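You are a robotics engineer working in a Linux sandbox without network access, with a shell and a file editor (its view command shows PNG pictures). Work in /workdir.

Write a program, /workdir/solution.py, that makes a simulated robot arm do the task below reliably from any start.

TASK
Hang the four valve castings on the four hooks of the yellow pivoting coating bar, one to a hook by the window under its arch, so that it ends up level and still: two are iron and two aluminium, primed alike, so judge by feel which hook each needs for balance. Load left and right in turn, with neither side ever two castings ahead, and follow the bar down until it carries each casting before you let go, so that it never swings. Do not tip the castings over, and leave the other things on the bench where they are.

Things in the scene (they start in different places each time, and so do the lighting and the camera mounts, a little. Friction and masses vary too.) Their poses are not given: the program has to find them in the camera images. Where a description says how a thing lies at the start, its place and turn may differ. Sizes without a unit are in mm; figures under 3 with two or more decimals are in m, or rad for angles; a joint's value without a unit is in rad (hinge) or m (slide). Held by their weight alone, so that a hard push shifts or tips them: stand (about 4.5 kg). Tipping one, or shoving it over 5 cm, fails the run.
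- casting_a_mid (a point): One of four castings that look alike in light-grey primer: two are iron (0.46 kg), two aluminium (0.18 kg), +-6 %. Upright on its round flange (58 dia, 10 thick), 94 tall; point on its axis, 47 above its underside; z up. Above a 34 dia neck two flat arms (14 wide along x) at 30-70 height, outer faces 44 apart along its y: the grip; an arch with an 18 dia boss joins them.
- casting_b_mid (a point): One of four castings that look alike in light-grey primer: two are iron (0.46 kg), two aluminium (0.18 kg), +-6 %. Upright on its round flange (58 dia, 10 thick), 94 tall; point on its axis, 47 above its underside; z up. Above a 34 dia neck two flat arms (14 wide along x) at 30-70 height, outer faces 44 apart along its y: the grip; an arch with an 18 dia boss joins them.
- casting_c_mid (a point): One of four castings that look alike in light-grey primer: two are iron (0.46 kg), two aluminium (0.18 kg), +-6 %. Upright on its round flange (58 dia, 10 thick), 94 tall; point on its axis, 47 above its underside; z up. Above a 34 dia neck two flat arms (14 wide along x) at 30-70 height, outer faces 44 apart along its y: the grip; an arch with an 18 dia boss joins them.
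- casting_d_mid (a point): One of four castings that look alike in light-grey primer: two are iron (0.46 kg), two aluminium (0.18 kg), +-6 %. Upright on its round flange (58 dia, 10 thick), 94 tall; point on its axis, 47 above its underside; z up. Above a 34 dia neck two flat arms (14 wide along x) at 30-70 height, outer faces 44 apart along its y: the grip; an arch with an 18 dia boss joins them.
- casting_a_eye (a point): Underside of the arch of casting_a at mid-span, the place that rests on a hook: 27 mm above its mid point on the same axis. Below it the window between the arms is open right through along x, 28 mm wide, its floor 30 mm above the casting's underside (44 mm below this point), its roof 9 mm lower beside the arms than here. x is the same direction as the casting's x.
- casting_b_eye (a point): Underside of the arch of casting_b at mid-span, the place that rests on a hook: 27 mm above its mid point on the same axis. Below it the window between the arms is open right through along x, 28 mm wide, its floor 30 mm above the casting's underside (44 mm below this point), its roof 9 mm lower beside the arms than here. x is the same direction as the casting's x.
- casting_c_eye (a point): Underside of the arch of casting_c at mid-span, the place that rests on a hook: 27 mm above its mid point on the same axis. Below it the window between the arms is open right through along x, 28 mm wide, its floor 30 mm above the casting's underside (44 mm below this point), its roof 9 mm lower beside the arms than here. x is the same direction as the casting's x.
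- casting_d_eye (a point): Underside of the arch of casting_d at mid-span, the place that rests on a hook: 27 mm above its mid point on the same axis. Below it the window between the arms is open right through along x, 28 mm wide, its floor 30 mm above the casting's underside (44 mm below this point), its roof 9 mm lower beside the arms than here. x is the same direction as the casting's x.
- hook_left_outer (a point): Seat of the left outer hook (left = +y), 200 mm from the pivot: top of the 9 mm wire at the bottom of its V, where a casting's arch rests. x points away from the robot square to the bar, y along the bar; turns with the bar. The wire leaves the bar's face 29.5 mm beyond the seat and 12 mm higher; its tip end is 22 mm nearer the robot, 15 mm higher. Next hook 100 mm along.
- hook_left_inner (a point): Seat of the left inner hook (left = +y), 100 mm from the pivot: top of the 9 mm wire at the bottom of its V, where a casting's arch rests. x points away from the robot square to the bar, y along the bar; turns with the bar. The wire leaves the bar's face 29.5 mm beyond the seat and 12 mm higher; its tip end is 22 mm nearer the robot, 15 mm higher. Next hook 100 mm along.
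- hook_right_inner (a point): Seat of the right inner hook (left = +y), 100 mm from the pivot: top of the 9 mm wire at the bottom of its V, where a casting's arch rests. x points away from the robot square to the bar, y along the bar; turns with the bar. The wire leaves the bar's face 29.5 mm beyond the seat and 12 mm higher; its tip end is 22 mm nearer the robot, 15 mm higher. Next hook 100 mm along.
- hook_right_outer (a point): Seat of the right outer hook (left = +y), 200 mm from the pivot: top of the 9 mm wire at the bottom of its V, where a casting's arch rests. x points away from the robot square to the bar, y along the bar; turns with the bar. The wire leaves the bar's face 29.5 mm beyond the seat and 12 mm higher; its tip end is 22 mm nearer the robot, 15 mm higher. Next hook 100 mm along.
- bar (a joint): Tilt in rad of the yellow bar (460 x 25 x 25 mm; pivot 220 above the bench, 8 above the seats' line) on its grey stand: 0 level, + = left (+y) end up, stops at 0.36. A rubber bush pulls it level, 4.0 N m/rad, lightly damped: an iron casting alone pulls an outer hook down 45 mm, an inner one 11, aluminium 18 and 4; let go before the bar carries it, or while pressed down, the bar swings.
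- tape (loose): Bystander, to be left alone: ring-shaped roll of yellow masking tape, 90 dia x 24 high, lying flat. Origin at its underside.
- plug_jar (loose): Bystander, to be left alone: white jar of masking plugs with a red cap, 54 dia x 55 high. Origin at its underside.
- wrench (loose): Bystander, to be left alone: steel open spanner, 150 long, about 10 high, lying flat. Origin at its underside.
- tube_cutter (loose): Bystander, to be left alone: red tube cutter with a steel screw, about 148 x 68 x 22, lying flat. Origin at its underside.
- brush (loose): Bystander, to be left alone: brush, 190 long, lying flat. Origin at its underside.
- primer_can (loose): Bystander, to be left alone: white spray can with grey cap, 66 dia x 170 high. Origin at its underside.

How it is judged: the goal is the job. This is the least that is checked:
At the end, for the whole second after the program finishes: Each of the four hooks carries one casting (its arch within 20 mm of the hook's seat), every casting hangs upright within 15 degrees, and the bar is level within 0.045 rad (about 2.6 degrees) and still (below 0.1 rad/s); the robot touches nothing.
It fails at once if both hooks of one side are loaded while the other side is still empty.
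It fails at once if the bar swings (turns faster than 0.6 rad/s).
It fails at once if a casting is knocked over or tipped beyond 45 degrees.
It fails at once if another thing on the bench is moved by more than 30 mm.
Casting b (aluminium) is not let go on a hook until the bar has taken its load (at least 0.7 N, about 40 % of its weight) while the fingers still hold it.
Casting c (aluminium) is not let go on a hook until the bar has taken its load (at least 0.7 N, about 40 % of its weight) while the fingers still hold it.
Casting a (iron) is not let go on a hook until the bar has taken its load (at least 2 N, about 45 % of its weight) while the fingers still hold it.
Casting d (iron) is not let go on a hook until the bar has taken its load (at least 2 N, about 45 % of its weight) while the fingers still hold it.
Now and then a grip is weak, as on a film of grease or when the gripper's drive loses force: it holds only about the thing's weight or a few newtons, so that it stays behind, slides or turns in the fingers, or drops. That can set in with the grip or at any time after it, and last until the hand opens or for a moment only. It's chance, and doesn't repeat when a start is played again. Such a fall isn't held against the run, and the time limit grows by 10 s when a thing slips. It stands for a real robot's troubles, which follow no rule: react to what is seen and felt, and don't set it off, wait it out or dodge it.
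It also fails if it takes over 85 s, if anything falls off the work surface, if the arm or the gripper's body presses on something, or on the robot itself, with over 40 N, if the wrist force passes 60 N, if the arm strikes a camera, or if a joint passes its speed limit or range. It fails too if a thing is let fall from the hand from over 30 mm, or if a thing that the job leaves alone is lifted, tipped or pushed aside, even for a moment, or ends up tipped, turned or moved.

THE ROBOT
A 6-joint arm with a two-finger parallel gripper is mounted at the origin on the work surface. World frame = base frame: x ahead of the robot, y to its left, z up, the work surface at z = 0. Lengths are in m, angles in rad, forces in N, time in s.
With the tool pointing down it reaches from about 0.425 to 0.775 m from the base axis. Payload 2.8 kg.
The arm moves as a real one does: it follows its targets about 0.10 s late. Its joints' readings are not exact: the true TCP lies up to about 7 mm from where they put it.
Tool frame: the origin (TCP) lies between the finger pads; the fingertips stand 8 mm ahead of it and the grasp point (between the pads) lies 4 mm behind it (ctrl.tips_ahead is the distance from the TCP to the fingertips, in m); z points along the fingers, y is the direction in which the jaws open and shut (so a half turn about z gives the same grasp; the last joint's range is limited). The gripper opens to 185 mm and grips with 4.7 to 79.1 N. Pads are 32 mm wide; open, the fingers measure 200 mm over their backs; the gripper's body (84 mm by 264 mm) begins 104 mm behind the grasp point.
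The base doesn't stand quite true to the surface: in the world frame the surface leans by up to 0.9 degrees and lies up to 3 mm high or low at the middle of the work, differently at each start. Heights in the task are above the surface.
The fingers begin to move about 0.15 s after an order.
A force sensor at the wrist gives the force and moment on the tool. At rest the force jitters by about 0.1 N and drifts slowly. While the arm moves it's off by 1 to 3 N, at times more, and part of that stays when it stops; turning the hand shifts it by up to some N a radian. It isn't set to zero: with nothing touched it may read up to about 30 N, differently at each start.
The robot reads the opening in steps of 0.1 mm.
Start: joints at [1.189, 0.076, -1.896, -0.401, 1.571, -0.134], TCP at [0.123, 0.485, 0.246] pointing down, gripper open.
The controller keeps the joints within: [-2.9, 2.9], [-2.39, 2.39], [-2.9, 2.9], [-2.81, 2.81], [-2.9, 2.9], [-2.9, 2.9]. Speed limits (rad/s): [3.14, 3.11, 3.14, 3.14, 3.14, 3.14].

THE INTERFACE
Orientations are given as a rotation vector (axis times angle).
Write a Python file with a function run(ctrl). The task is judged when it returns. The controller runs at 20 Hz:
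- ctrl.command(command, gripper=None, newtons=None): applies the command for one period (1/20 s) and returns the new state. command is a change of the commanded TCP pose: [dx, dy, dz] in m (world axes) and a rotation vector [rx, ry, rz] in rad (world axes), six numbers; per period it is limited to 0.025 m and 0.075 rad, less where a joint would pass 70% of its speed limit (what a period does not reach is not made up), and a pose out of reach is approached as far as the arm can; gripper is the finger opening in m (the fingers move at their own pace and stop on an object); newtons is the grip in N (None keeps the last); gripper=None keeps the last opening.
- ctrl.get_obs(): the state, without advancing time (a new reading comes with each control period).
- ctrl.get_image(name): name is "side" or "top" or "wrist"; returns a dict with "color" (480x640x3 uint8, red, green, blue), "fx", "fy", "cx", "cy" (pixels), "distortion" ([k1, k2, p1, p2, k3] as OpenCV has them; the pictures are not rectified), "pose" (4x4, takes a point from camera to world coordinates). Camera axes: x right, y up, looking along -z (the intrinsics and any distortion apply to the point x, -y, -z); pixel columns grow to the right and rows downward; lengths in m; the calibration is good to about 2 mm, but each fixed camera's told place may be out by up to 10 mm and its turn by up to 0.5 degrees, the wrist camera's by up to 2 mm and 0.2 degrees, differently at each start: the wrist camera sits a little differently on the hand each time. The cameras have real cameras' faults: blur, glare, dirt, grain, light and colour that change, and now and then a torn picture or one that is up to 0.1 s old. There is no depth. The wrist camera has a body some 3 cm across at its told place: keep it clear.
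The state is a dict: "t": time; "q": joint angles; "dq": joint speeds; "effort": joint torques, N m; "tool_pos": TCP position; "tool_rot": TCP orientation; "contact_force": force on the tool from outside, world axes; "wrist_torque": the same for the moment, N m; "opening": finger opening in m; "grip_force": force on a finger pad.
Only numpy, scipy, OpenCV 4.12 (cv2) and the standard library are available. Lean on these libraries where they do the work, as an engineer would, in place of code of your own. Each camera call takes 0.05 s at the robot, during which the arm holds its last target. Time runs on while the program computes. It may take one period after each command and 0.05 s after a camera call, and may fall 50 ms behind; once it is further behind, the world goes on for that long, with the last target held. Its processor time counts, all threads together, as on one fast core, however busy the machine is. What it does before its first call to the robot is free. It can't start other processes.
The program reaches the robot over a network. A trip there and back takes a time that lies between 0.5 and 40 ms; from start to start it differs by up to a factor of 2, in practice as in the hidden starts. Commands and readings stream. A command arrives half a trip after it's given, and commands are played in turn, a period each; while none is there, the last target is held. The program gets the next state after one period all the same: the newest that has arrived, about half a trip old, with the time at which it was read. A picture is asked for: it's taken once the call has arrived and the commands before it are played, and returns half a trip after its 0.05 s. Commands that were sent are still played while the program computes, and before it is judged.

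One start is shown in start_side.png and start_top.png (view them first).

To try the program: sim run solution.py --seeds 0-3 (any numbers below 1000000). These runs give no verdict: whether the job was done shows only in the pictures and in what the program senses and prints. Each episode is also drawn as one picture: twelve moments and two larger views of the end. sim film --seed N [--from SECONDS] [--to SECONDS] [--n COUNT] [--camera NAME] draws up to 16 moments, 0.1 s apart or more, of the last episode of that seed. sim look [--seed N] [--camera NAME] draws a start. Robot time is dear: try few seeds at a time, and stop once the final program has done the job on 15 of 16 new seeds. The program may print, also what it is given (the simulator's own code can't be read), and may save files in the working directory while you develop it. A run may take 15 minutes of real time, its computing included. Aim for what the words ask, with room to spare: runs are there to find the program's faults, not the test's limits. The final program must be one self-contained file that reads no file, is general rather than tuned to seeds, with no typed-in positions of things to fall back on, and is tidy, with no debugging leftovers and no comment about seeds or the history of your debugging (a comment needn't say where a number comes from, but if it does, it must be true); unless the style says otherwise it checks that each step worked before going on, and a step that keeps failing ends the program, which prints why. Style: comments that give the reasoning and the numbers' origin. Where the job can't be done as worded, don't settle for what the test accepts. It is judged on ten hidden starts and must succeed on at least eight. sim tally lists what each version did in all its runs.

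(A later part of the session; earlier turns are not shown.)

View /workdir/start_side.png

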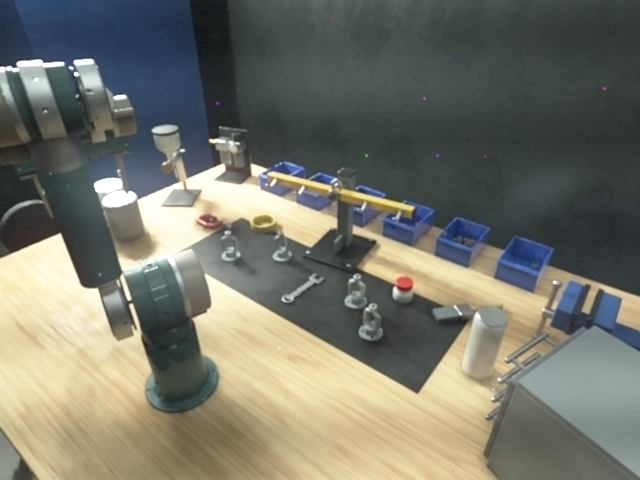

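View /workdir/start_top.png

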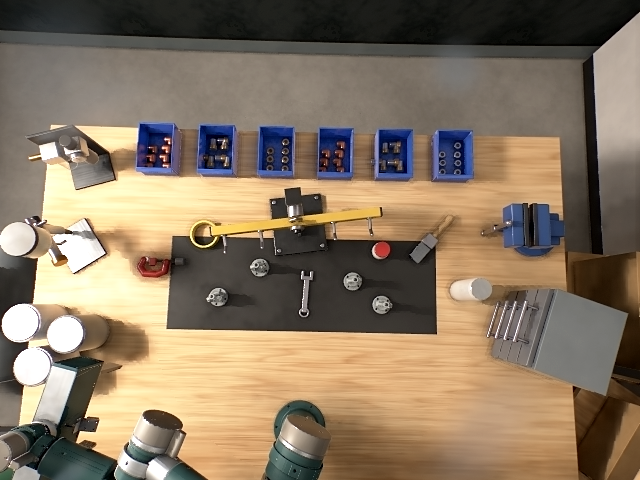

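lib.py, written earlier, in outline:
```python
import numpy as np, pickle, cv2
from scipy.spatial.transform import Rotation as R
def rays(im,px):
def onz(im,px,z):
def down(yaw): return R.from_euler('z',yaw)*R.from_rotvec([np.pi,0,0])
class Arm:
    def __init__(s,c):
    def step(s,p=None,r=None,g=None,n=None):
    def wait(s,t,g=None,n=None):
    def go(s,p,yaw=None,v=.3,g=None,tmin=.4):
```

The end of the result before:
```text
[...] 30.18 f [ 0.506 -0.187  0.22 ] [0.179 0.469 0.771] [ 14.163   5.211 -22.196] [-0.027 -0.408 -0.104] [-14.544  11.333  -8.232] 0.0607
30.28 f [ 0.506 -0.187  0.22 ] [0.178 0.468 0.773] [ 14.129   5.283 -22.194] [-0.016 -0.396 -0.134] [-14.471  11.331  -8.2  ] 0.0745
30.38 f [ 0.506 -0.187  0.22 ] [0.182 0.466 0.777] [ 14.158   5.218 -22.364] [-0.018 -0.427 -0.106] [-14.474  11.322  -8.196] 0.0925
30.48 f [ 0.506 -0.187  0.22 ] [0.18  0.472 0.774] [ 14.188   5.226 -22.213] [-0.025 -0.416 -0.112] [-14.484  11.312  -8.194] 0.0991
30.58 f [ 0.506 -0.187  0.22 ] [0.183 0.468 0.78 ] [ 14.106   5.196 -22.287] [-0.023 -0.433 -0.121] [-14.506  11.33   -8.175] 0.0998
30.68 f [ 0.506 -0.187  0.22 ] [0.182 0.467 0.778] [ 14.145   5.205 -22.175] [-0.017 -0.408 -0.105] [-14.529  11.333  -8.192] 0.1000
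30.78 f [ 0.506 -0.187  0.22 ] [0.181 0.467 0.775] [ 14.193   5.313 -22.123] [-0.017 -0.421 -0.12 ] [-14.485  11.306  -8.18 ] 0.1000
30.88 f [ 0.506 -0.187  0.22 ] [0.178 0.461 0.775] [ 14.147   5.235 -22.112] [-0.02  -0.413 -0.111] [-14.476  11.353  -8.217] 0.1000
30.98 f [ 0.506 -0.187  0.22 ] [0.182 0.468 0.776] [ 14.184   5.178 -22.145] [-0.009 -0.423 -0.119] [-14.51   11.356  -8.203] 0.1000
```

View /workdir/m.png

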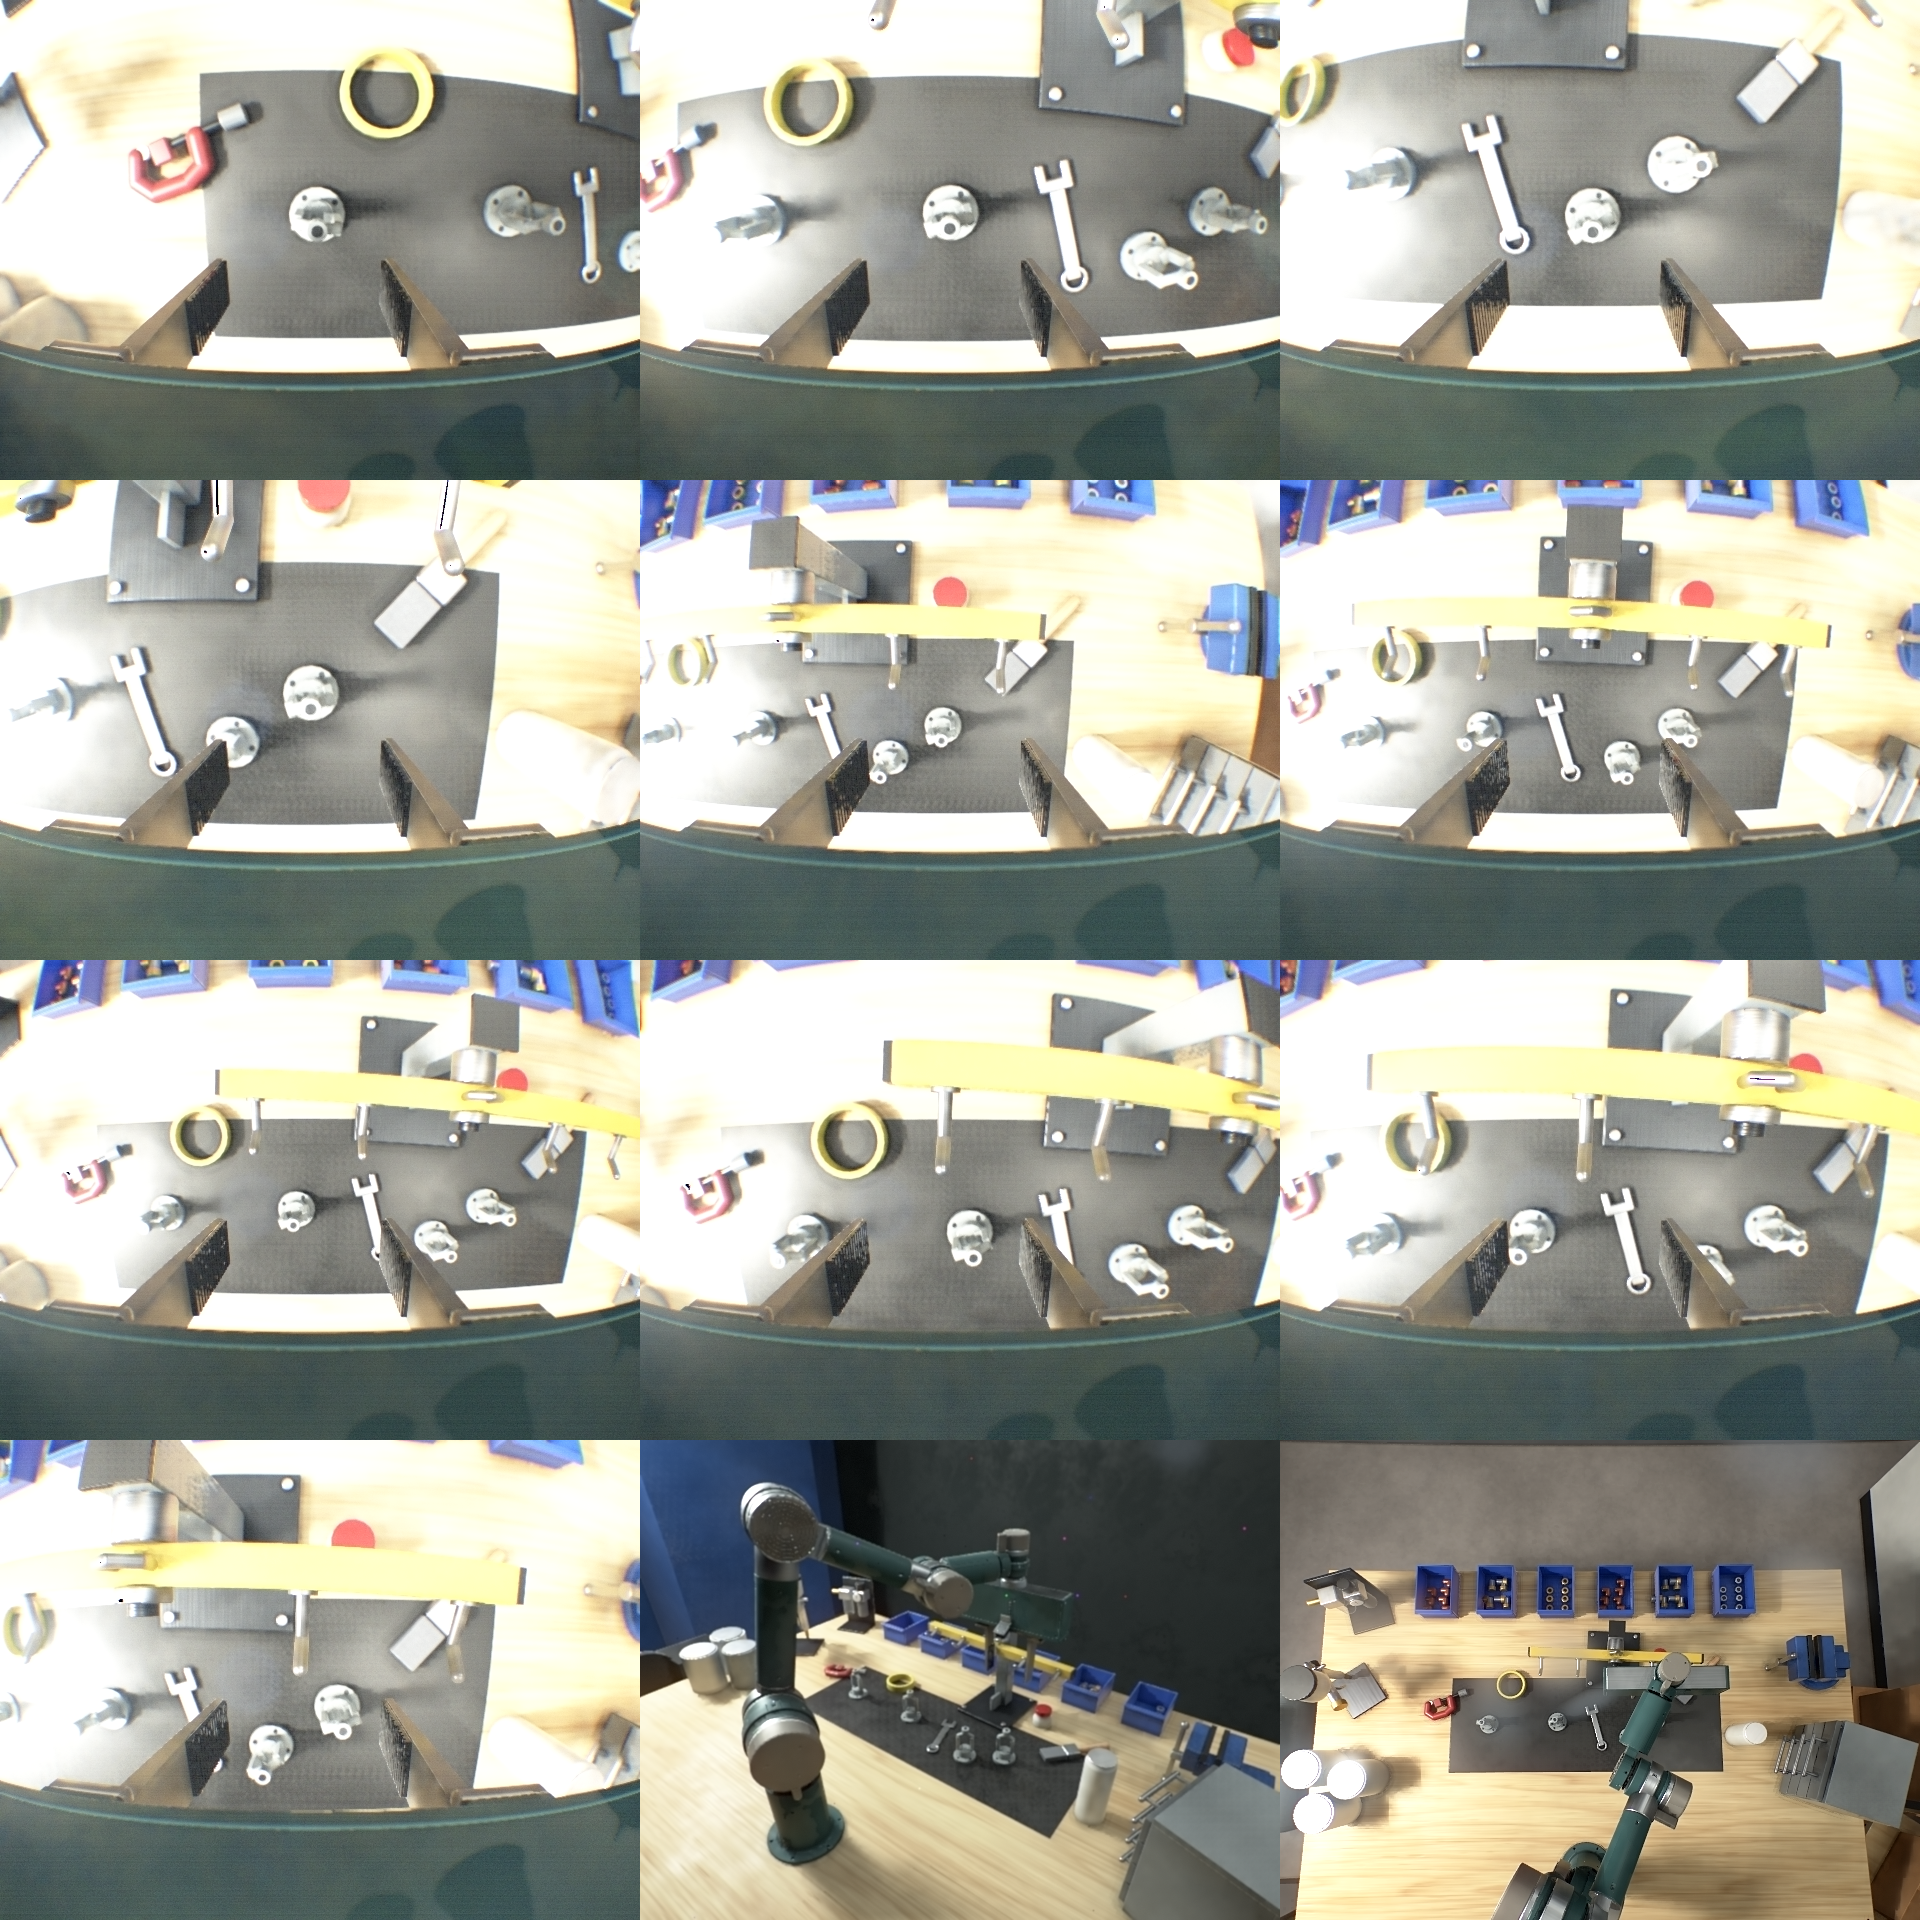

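```bash
cd /workdir; python3 -c "
from lib import *
L,I=pickle.load(open('d/p1.pkl','rb'))
def cr(k,x,y,s=50): return cv2.resize(I[k]['color'][y-s:y+s,x-s:x+s,::-1],None,fx=4,fy=4,interpolation=cv2.INTER_CUBIC)
a=[cr(0,317,214),cr(1,310,212),cr(2,312,215),cr(3,310,212),cr(0,525,212),cr(1,520,260),cr(2,400,165),cr(1,110,220),cr(8,500,270),cr(7,500,310),cr(11,205,282),cr(10,330,315)]
cv2.imwrite('m.png',np.vstack([np.hstack(a[k:k+4]) for k in (0,4,8)]))
"
```

View /workdir/m.png

View /workdir/pics/film_2_0.png

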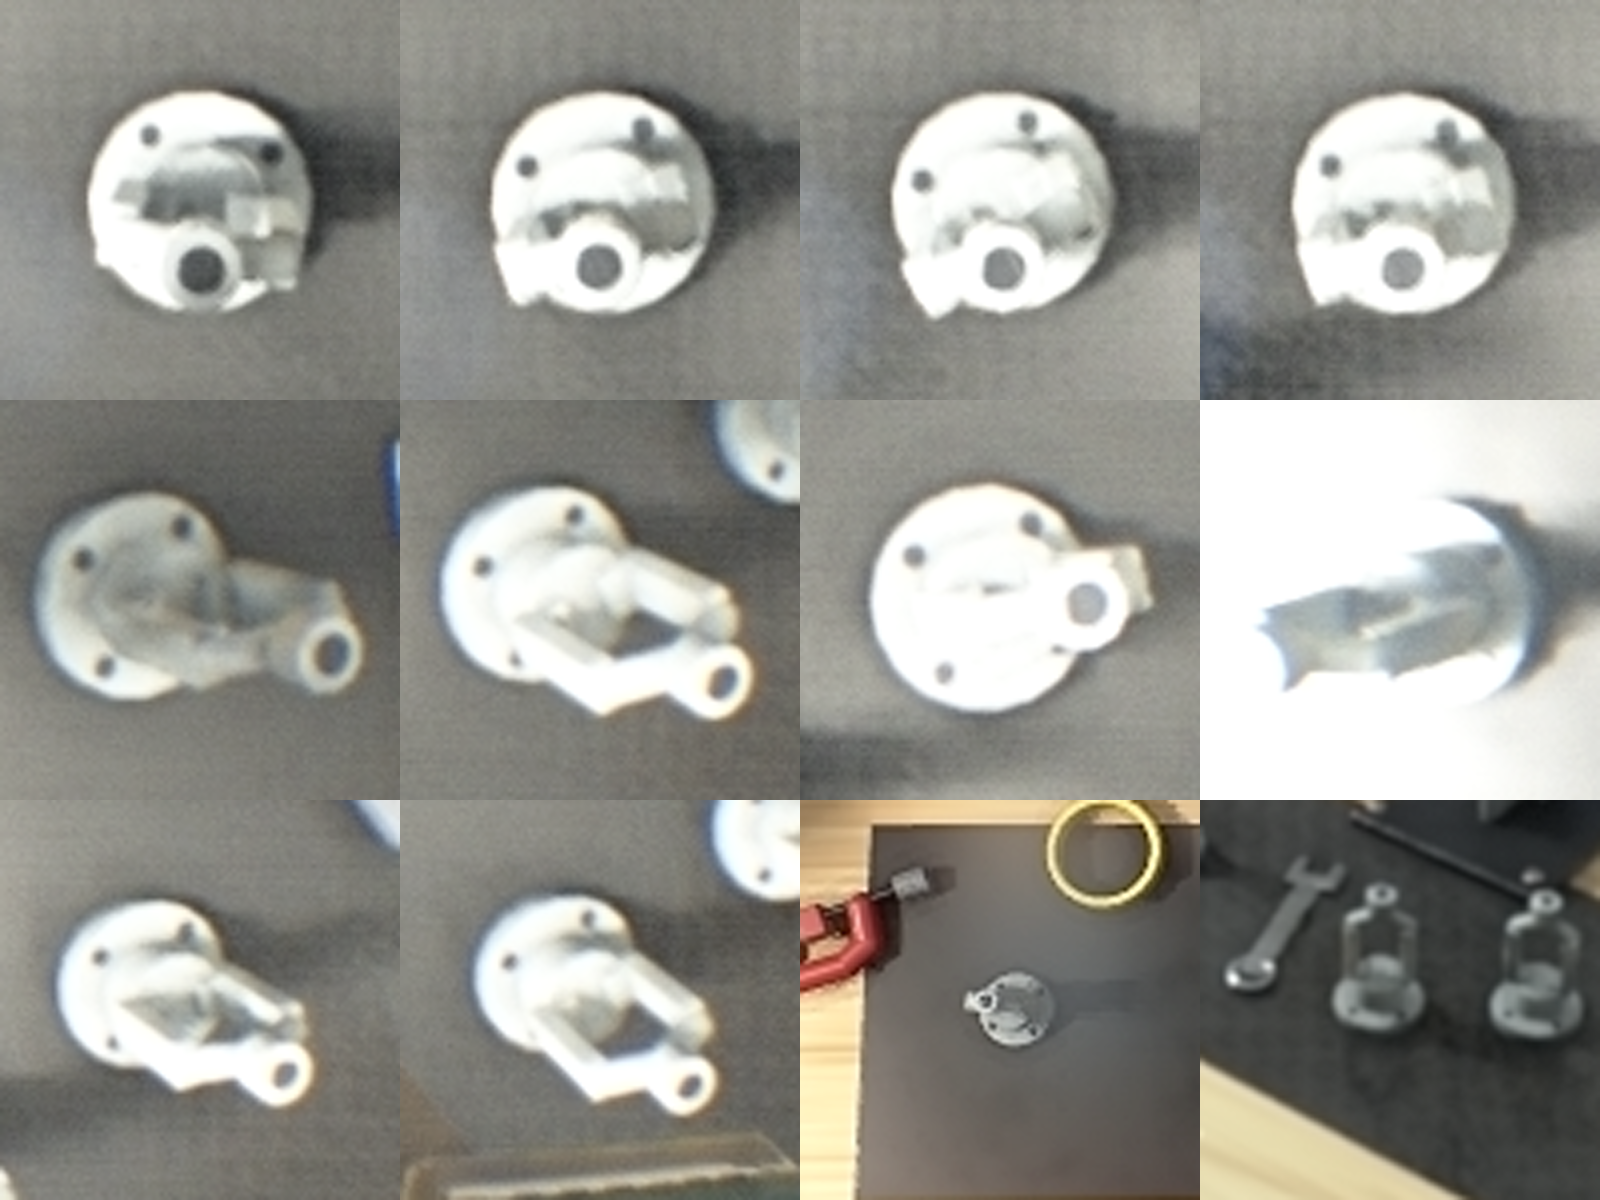

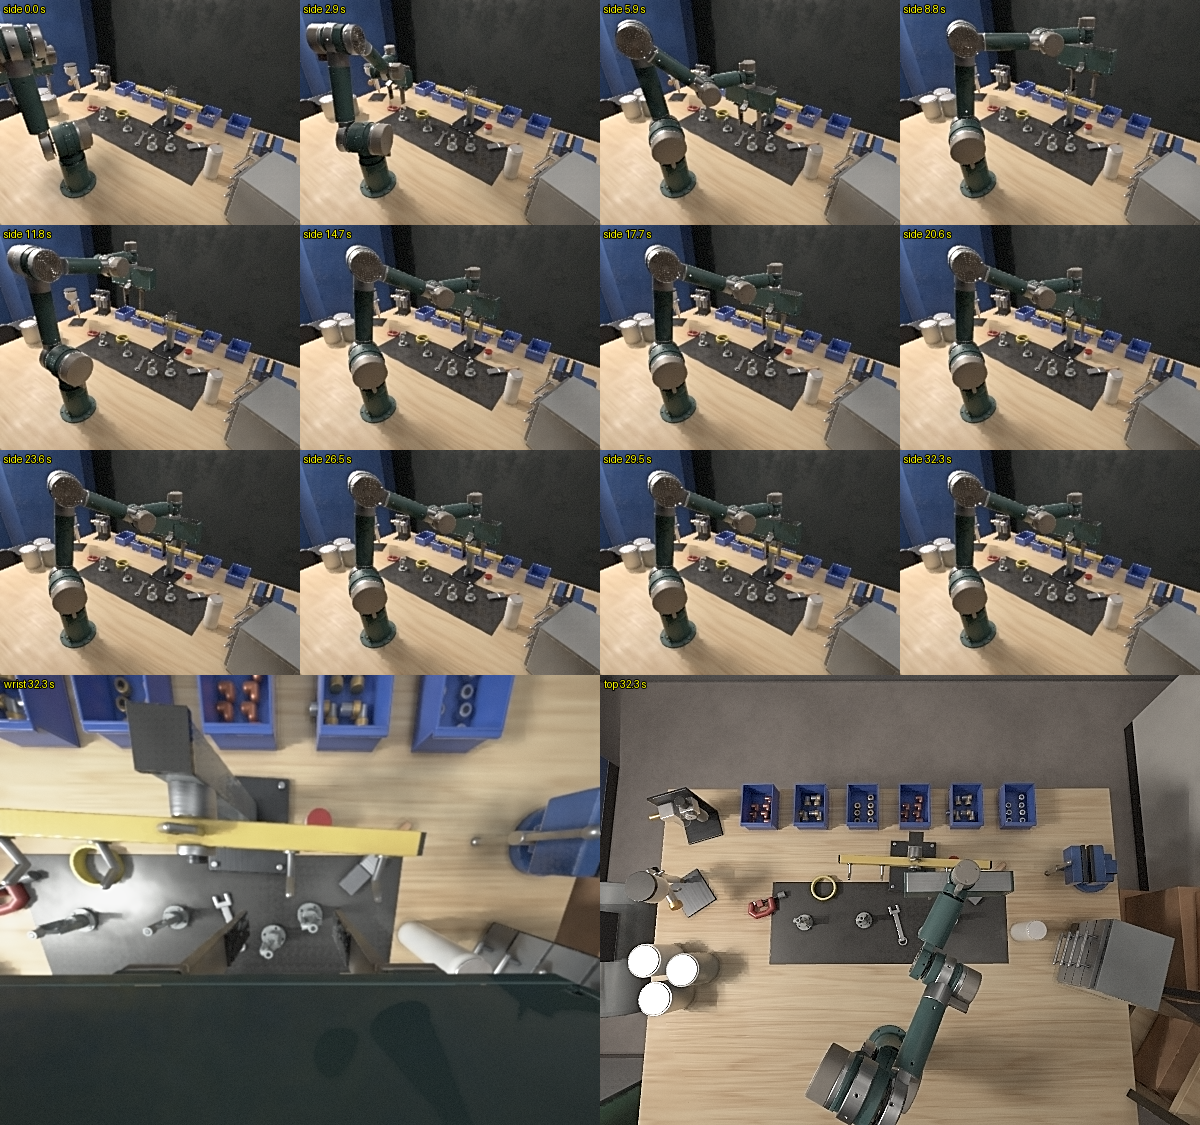

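```bash
cd /workdir; cat > vis.py <<'E'
import cv2
import numpy as np
from scipy.optimize import least_squares
from scipy.spatial.transform import Rotation

cv2.setNumThreads(1)
UP = np.array([0.0, 0.0, 1.0])
PIVOT_Z = 0.220
BAR_HALF = 0.0125
BAR_YELLOW = 0.2265

def rot_z(a):
    c, s = np.cos(a), np.sin(a)
    return np.array([[c, -s, 0], [s, c, 0], [0, 0, 1.0]])

def rot_x(a):
    c, s = np.cos(a), np.sin(a)
    return np.array([[1.0, 0, 0], [0, c, -s], [0, s, c]])

class View:
    def __init__(self, image):
        self.rgb = image["color"]
        self.R, self.origin = image["pose"][:3, :3], image["pose"][:3, 3]
        self.K = np.array([[image["fx"], 0, image["cx"]], [0, image["fy"], image["cy"]], [0, 0, 1.0]])
        self.dist = np.asarray(image["distortion"], float)
        self.grey = cv2.cvtColor(self.rgb, cv2.COLOR_RGB2GRAY).astype(np.float32)

    def project(self, points):
        c = (np.asarray(points) - self.origin) @ self.R
        depth = np.maximum(-c[..., 2], 1e-3)
        x, y = c[..., 0] / depth, -c[..., 1] / depth
        k1, k2, p1, p2, k3 = self.dist
        r2 = np.minimum(x * x + y * y, 2.5)
        radial = 1 + r2 * (k1 + r2 * (k2 + r2 * k3))
        u = x * radial + 2 * p1 * x * y + p2 * (r2 + 2 * x * x)
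        v = y * radial + 2 * p2 * x * y + p1 * (r2 + 2 * y * y)
        return np.stack([u * self.K[0, 0] + self.K[0, 2], v * self.K[1, 1] + self.K[1, 2]], -1)

    def ray(self, pixel):
        x, y = cv2.undistortPointsIter(np.array(pixel, float).reshape(1, 1, 2), self.K, self.dist, None, None, (cv2.TERM_CRITERIA_COUNT, 20, 0)).ravel()
        return self.R @ [x, -y, -1.0]

    def at_height(self, pixel, z):
        d = self.ray(pixel)
        return self.origin + d * (z - self.origin[2]) / d[2]

def sample(img, px):
    px = px.astype(np.float32)
    return cv2.remap(img, px[..., 0], px[..., 1], cv2.INTER_LINEAR, borderMode=cv2.BORDER_REPLICATE)

def grid(xs, ys, z):
    X, Y = np.meshgrid(xs, ys, indexing='ij')
    return np.stack([X, Y, np.full_like(X, z)], -1)

def yellowness(rgb):
    f = rgb.astype(np.float32)
    return (np.minimum(f[..., 0], f[..., 1]) - f[..., 2]) / (f.max(-1) + 40)

def find_bar(top):
    step = 0.004
    yellow = yellowness(top.rgb)
    g = grid(np.arange(-0.25, 0.25, step), np.arange(-0.5, 0.5, step), 0.0)
    best = (-1, None)
    for yaw in np.radians(np.arange(-30, 30.1, 2)):
        pts = g @ rot_z(yaw).T + [0.6, 0, PIVOT_Z + BAR_HALF]
        band = cv2.blur(sample(yellow, top.project(pts)), (3, 5))
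        ridge = band - np.maximum(np.roll(band, 7, 0), np.roll(band, -7, 0))
        score = cv2.blur(np.clip(ridge, -0.03, 0.15), (113, 1), borderType=cv2.BORDER_CONSTANT)
        i = np.unravel_index(score.argmax(), score.shape)
        if score[i] > best[0]:
            best = (score[i], np.r_[pts[i][:2], PIVOT_Z, yaw, 0.0])
    return best

def ring(r, z, x=0, y=0, n=20):
    a = np.arange(n) * 2 * np.pi / n
    return np.c_[x + r * np.cos(a), y + r * np.sin(a), np.full(n, z)]

def prism(yz, half):
    return np.array([(x, y, z) for x in (-half, half) for y, z in yz], float)

PARTS = [(np.r_[ring(29, 0), ring(29, 10)], 1)]
PARTS += [(ring(3, 10, 16 * i, 16 * j, 10), -1) for i in (-1, 1) for j in (-1, 1)]
PARTS += [(np.r_[ring(17, 10), ring(17, 30)], 1)]
for s in (-1, 1):
    PARTS += [(prism([(14 * s, 26), (22 * s, 26), (22 * s, 70), (14 * s, 70)], 7), 1),
              (prism([(14 * s, 65), (22 * s, 70), (5 * s, 82), (0, 74)], 7), 1)]
PARTS += [(np.r_[ring(9, 78), ring(9, 94)], 1), (ring(5, 94, n=12), -1)]
VERTS = np.vstack([p for p, _ in PARTS]) / 1000
SPLITS = np.cumsum([len(p) for p, _ in PARTS])[:-1]

def gradient(img, sigma=1.0):
    b = cv2.GaussianBlur(img, (0, 0), sigma)
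    return cv2.merge([cv2.Sobel(b, cv2.CV_32F, 1, 0, scale=0.125), cv2.Sobel(b, cv2.CV_32F, 0, 1, scale=0.125)])

def edges(view):
    g = gradient(view.grey)
    return g / np.sqrt((g * g).sum(-1, keepdims=True) + 5.0 ** 2)

def peak(a, b, c):
    return 0.5 * (a - c) / min(a - 2 * b + c, -1e-9)

def draw(px, size):
    S = 3
    canvas = np.ones((size[1] * S, size[0] * S), np.uint8)
    for poly, (_, shade) in zip(np.split(np.rint((px * S + (S - 1) / 2) * 8).astype(np.int32), SPLITS), PARTS):
        cv2.fillConvexPoly(canvas, cv2.convexHull(poly), shade + 1, cv2.LINE_8, 3)
    return cv2.resize(canvas.astype(np.float32), tuple(size), interpolation=cv2.INTER_AREA)

def match(view, foot, yaws, reach):
    if not hasattr(view, 'E'):
        view.E = cv2.copyMakeBorder(edges(view), 100, 100, 100, 100, cv2.BORDER_CONSTANT)
    px = np.array([view.project(VERTS @ rot_z(a).T + foot) for a in yaws])
    lo = np.floor(px.min((0, 1))).astype(int) - 3
    hi = np.ceil(px.max((0, 1))).astype(int) + 4
    if (lo - reach < -100).any() or (hi + reach > [740, 580]).any():
        return None
    a, b = lo - reach + 100, hi + reach + 100
    window = view.E[a[1]:b[1], a[0]:b[0]]
    out = []
    for p in px:
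        t = gradient(draw(p - lo, hi - lo), 0.7)
        m = cv2.matchTemplate(window, t, cv2.TM_CCORR) / np.sqrt((t * t).sum(-1)).sum()
        _, s, _, (i, j) = cv2.minMaxLoc(m[1:-1, 1:-1])
        out.append((s, i + 1 - reach + np.clip(peak(*m[j + 1, i:i + 3]), -1, 1), j + 1 - reach + np.clip(peak(*m[j:j + 3, i + 1]), -1, 1)))
    return np.array(out)

def candidates(top, n=8):
    step = 0.003
    pts = grid(np.arange(0.28, 0.68, step), np.arange(-0.55, 0.55, step), 0.015)
    f = top.rgb.astype(np.float32)
    lo, hi = f.min(-1), f.max(-1)
    plan = sample(np.sqrt(np.maximum(2 * lo - hi, 0) + 10), top.project(pts))
    r = np.hypot(*np.mgrid[-16:17, -16:17]) * step
    disc = (r < 0.027).astype(np.float32); around = ((r > 0.033) & (r < 0.046)).astype(np.float32)
    score = cv2.filter2D(plan, -1, disc / disc.sum() - around / around.sum())
    out = []
    for _ in range(n):
        _, s, _, (j, i) = cv2.minMaxLoc(score)
        out.append((s, pts[i, j] * [1, 1, 0]))
        cv2.circle(score, (j, i), 18, -1e3, -1)
    return out
E
cat > t1.py <<'E'
from vis import *
import pickle,time
np.set_printoptions(precision=4,suppress=True,linewidth=200)
D=pickle.load(open('d/p0.pkl','rb'));L,I=pickle.load(open('d/p1.pkl','rb'))
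out=[]
for k in range(1,7):
    im=dict(D['top']);im['color']=cv2.imread(f'pics/look_{k}.png')[...,::-1].copy();v=View(im)
    t=time.time();s,b=find_bar(v);t1=time.time();c=candidates(v);t2=time.time()
    o=im['color'][...,::-1].copy()
    for e in (-1,1): cv2.circle(o,tuple(v.project(b[:3]+rot_z(b[3])@[0,e*.23,.0125]).astype(int)),3,(0,0,255),-1)
    ms=[]
    for n,(sc,p) in enumerate(c):
        cv2.putText(o,str(n),tuple(v.project(p).astype(int)+8),0,.5,(0,255,0))
        m=match(v,p,np.radians(np.arange(-90,90,15)),4);j=m[:,0].argmax();ms.append((round(sc,1),round(m[j,0].item(),2),-90+15*int(j)))
    print(k,s,b,t1-t,t2-t1,time.time()-t2,'\n',ms);out.append(o[120:360])
cv2.imwrite('m.png',np.vstack([np.hstack(out[k:k+2]) for k in (0,2,4)]))
C=[p for s,p in candidates(View(D['top']),4)]
out=[]
for p in C:
  print(p)
  for k in range(11):
    v=View(I[k]);u=v.project(p)
    if not(30<u[0]<610 and 30<u[1]<340):continue
    ys=np.radians(np.arange(-90,90,6));t=time.time();m=match(v,p,ys,20);j=m[:,0].argmax()
    q=v.at_height(v.project(p+.03*UP)+m[j,1:],.03)-.03*UP
    print('  ',k,'%.2f %.2f'%(m[j,0],m[(j+15)%30,0]),round(np.degrees(ys[j])),q,'%.3f'%(time.time()-t))
    if len(out)<24 and k in(0,1,2,3,5,8,9):
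        u=np.maximum(v.project(q+.04*UP).astype(int)-50,0);u=np.minimum(u,[540,380]);o=cv2.resize(v.rgb[u[1]:u[1]+100,u[0]:u[0]+100,::-1],None,fx=3,fy=3,interpolation=cv2.INTER_CUBIC)
        T=draw((v.project(VERTS@rot_z(ys[j]).T+q)-u)*3+1,(300,300));o[cv2.Canny((T*100).astype(np.uint8),50,100)>0]=(0,0,255);out.append(o)
out+=[out[0]*0]*(24-len(out))
cv2.imwrite('m2.png',np.vstack([np.hstack(out[k:k+6]) for k in range(0,24,6)]))
E
python3 t1.py
```

View /workdir/m.png

View /workdir/m2.png

```text
1 0.1281115 [ 0.6158 -0.0893  0.22   -0.0698  0.    ] 0.034895896911621094 0.022374629974365234 0.043538808822631836 
 [(4.4, 0.68, -75), (4.3, 0.72, -60), (3.9, 0.5, -90), (3.5, 0.27, 0), (3.5, 0.48, -60), (3.2, 0.62, 15), (2.9, 0.49, -90), (2.4, 0.41, -90)]
2 0.12938553 [0.6439 0.0183 0.22   0.1396 0.    ] 0.03300833702087402 0.022029876708984375 0.044353485107421875 
 [(4.6, 0.67, 75), (3.9, 0.27, 0), (3.9, 0.72, 0), (3.5, 0.13, 75), (3.1, 0.74, 75), (3.1, 0.63, 75), (2.9, 0.34, 75), (2.8, 0.22, -75)]
3 0.1272049 [ 0.5941 -0.068   0.22   -0.1745  0.    ] 0.03376007080078125 0.021413803100585938 0.043219566345214844 
 [(5.7, 0.69, -30), (5.4, 0.71, -90), (4.8, 0.29, -15), (4.8, 0.59, -75), (4.6, 0.65, 45), (3.7, 0.58, -15), (3.5, 0.36, -30), (2.9, 0.15, -30)]
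4 0.13885076 [ 0.606 -0.064  0.22   0.     0.   ] 0.032950639724731445 0.021917343139648438 0.04350924491882324 
 [(5.0, 0.61, -90), (4.9, 0.72, -60), (4.6, 0.74, -15), (4.3, 0.58, 15), (4.0, 0.65, 75), (4.0, 0.33, 60), (3.0, 0.23, 0), (2.9, 0.28, 45)]
5 0.123970404 [ 0.6015 -0.049   0.22   -0.1745  0.    ] 0.03419947624206543 0.021651744842529297 0.04387617111206055 
 [(5.1, 0.7, 75), (4.8, 0.72, -15), (4.4, 0.54, -90), (4.0, 0.6, 15), (3.6, 0.17, -30), (2.9, 0.41, -75), (2.8, 0.25, -45), (2.6, 0.42, 60)]
6 0.13727334 [ 0.59   -0.0007  0.22    0.0698  0.    ] 0.03321981430053711 0.02138972282409668 0.042873382568359375 
 [(4.2, 0.74, 0), (3.8, 0.28, 0), (3.8, 0.29, -60), (3.6, 0.11, -75), (3.3, 0.69, -90), (3.2, 0.31, -45), (3.2, 0.66, -60), (3.2, 0.18, -45)]
[ 0.457 -0.217  0.   ]
   1 0.81 0.50 18 [ 0.4465 -0.2199 -0.    ] 0.037
   2 0.80 0.69 18 [ 0.4468 -0.2196  0.    ] 0.036
   3 0.79 0.64 18 [ 0.4472 -0.2199  0.    ] 0.036
   4 0.79 0.59 18 [ 0.4461 -0.2192  0.    ] 0.029
   5 0.73 0.61 18 [ 0.4456 -0.2197  0.    ] 0.030
   6 0.84 0.70 18 [ 0.4455 -0.2202  0.    ] 0.031
   7 0.80 0.67 18 [ 0.4464 -0.2202  0.    ] 0.034
   8 0.83 0.72 18 [ 0.4465 -0.2201  0.    ] 0.035
   9 0.78 0.59 18 [ 0.4465 -0.2201  0.    ] 0.033
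   10 0.63 0.39 18 [ 0.4471 -0.2216  0.    ] 0.027
[ 0.406 -0.13   0.   ]
   1 0.83 0.72 30 [ 0.392  -0.1341 -0.    ] 0.039
   2 0.76 0.62 30 [ 0.3928 -0.1326  0.    ] 0.035
   3 0.48 0.42 30 [ 0.393  -0.1316  0.    ] 0.038
   4 0.73 0.63 30 [ 0.3915 -0.1315  0.    ] 0.030
   5 0.78 0.58 30 [ 0.3909 -0.1328  0.    ] 0.030
   6 0.82 0.57 30 [ 0.3907 -0.1338  0.    ] 0.031
   7 0.83 0.54 30 [ 0.3916 -0.1344  0.    ] 0.036
   8 0.26 0.21 36 [ 0.3901 -0.136  -0.    ] 0.035
   9 0.75 0.60 30 [ 0.3919 -0.1325  0.    ] 0.034
   10 0.67 0.44 30 [ 0.3944 -0.1337  0.    ] 0.027
[ 0.406 -0.466  0.   ]
   2 0.17 0.13 12 [ 0.3981 -0.4661  0.    ] 0.038
   3 0.14 0.10 -12 [ 0.4279 -0.4498  0.    ] 0.039
   4 0.18 0.15 -18 [ 0.4187 -0.4515  0.    ] 0.031
   5 0.18 0.15 -18 [ 0.4289 -0.45    0.    ] 0.031
   6 0.23 0.20 12 [ 0.4136 -0.4509  0.    ] 0.030
   8 0.22 0.19 6 [ 0.4156 -0.4477  0.    ] 0.032
   9 0.16 0.15 -12 [ 0.4298 -0.4495  0.    ] 0.037
[ 0.574 -0.349  0.   ]
   2 0.17 0.11 6 [ 0.5579 -0.3326  0.    ] 0.040
   3 0.23 0.18 36 [ 0.5702 -0.3488  0.    ] 0.041
   4 0.32 0.24 -54 [ 0.5531 -0.354   0.    ] 0.029
   5 0.23 0.16 72 [ 0.5731 -0.3645  0.    ] 0.030
   6 0.18 0.15 -90 [ 0.563  -0.3639  0.    ] 0.030
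   8 0.19 0.16 30 [ 0.5521 -0.357   0.    ] 0.033
   9 0.20 0.19 24 [ 0.5712 -0.3496  0.    ] 0.034
   10 0.29 0.25 6 [ 0.6332 -0.3651  0.    ] 0.026
```

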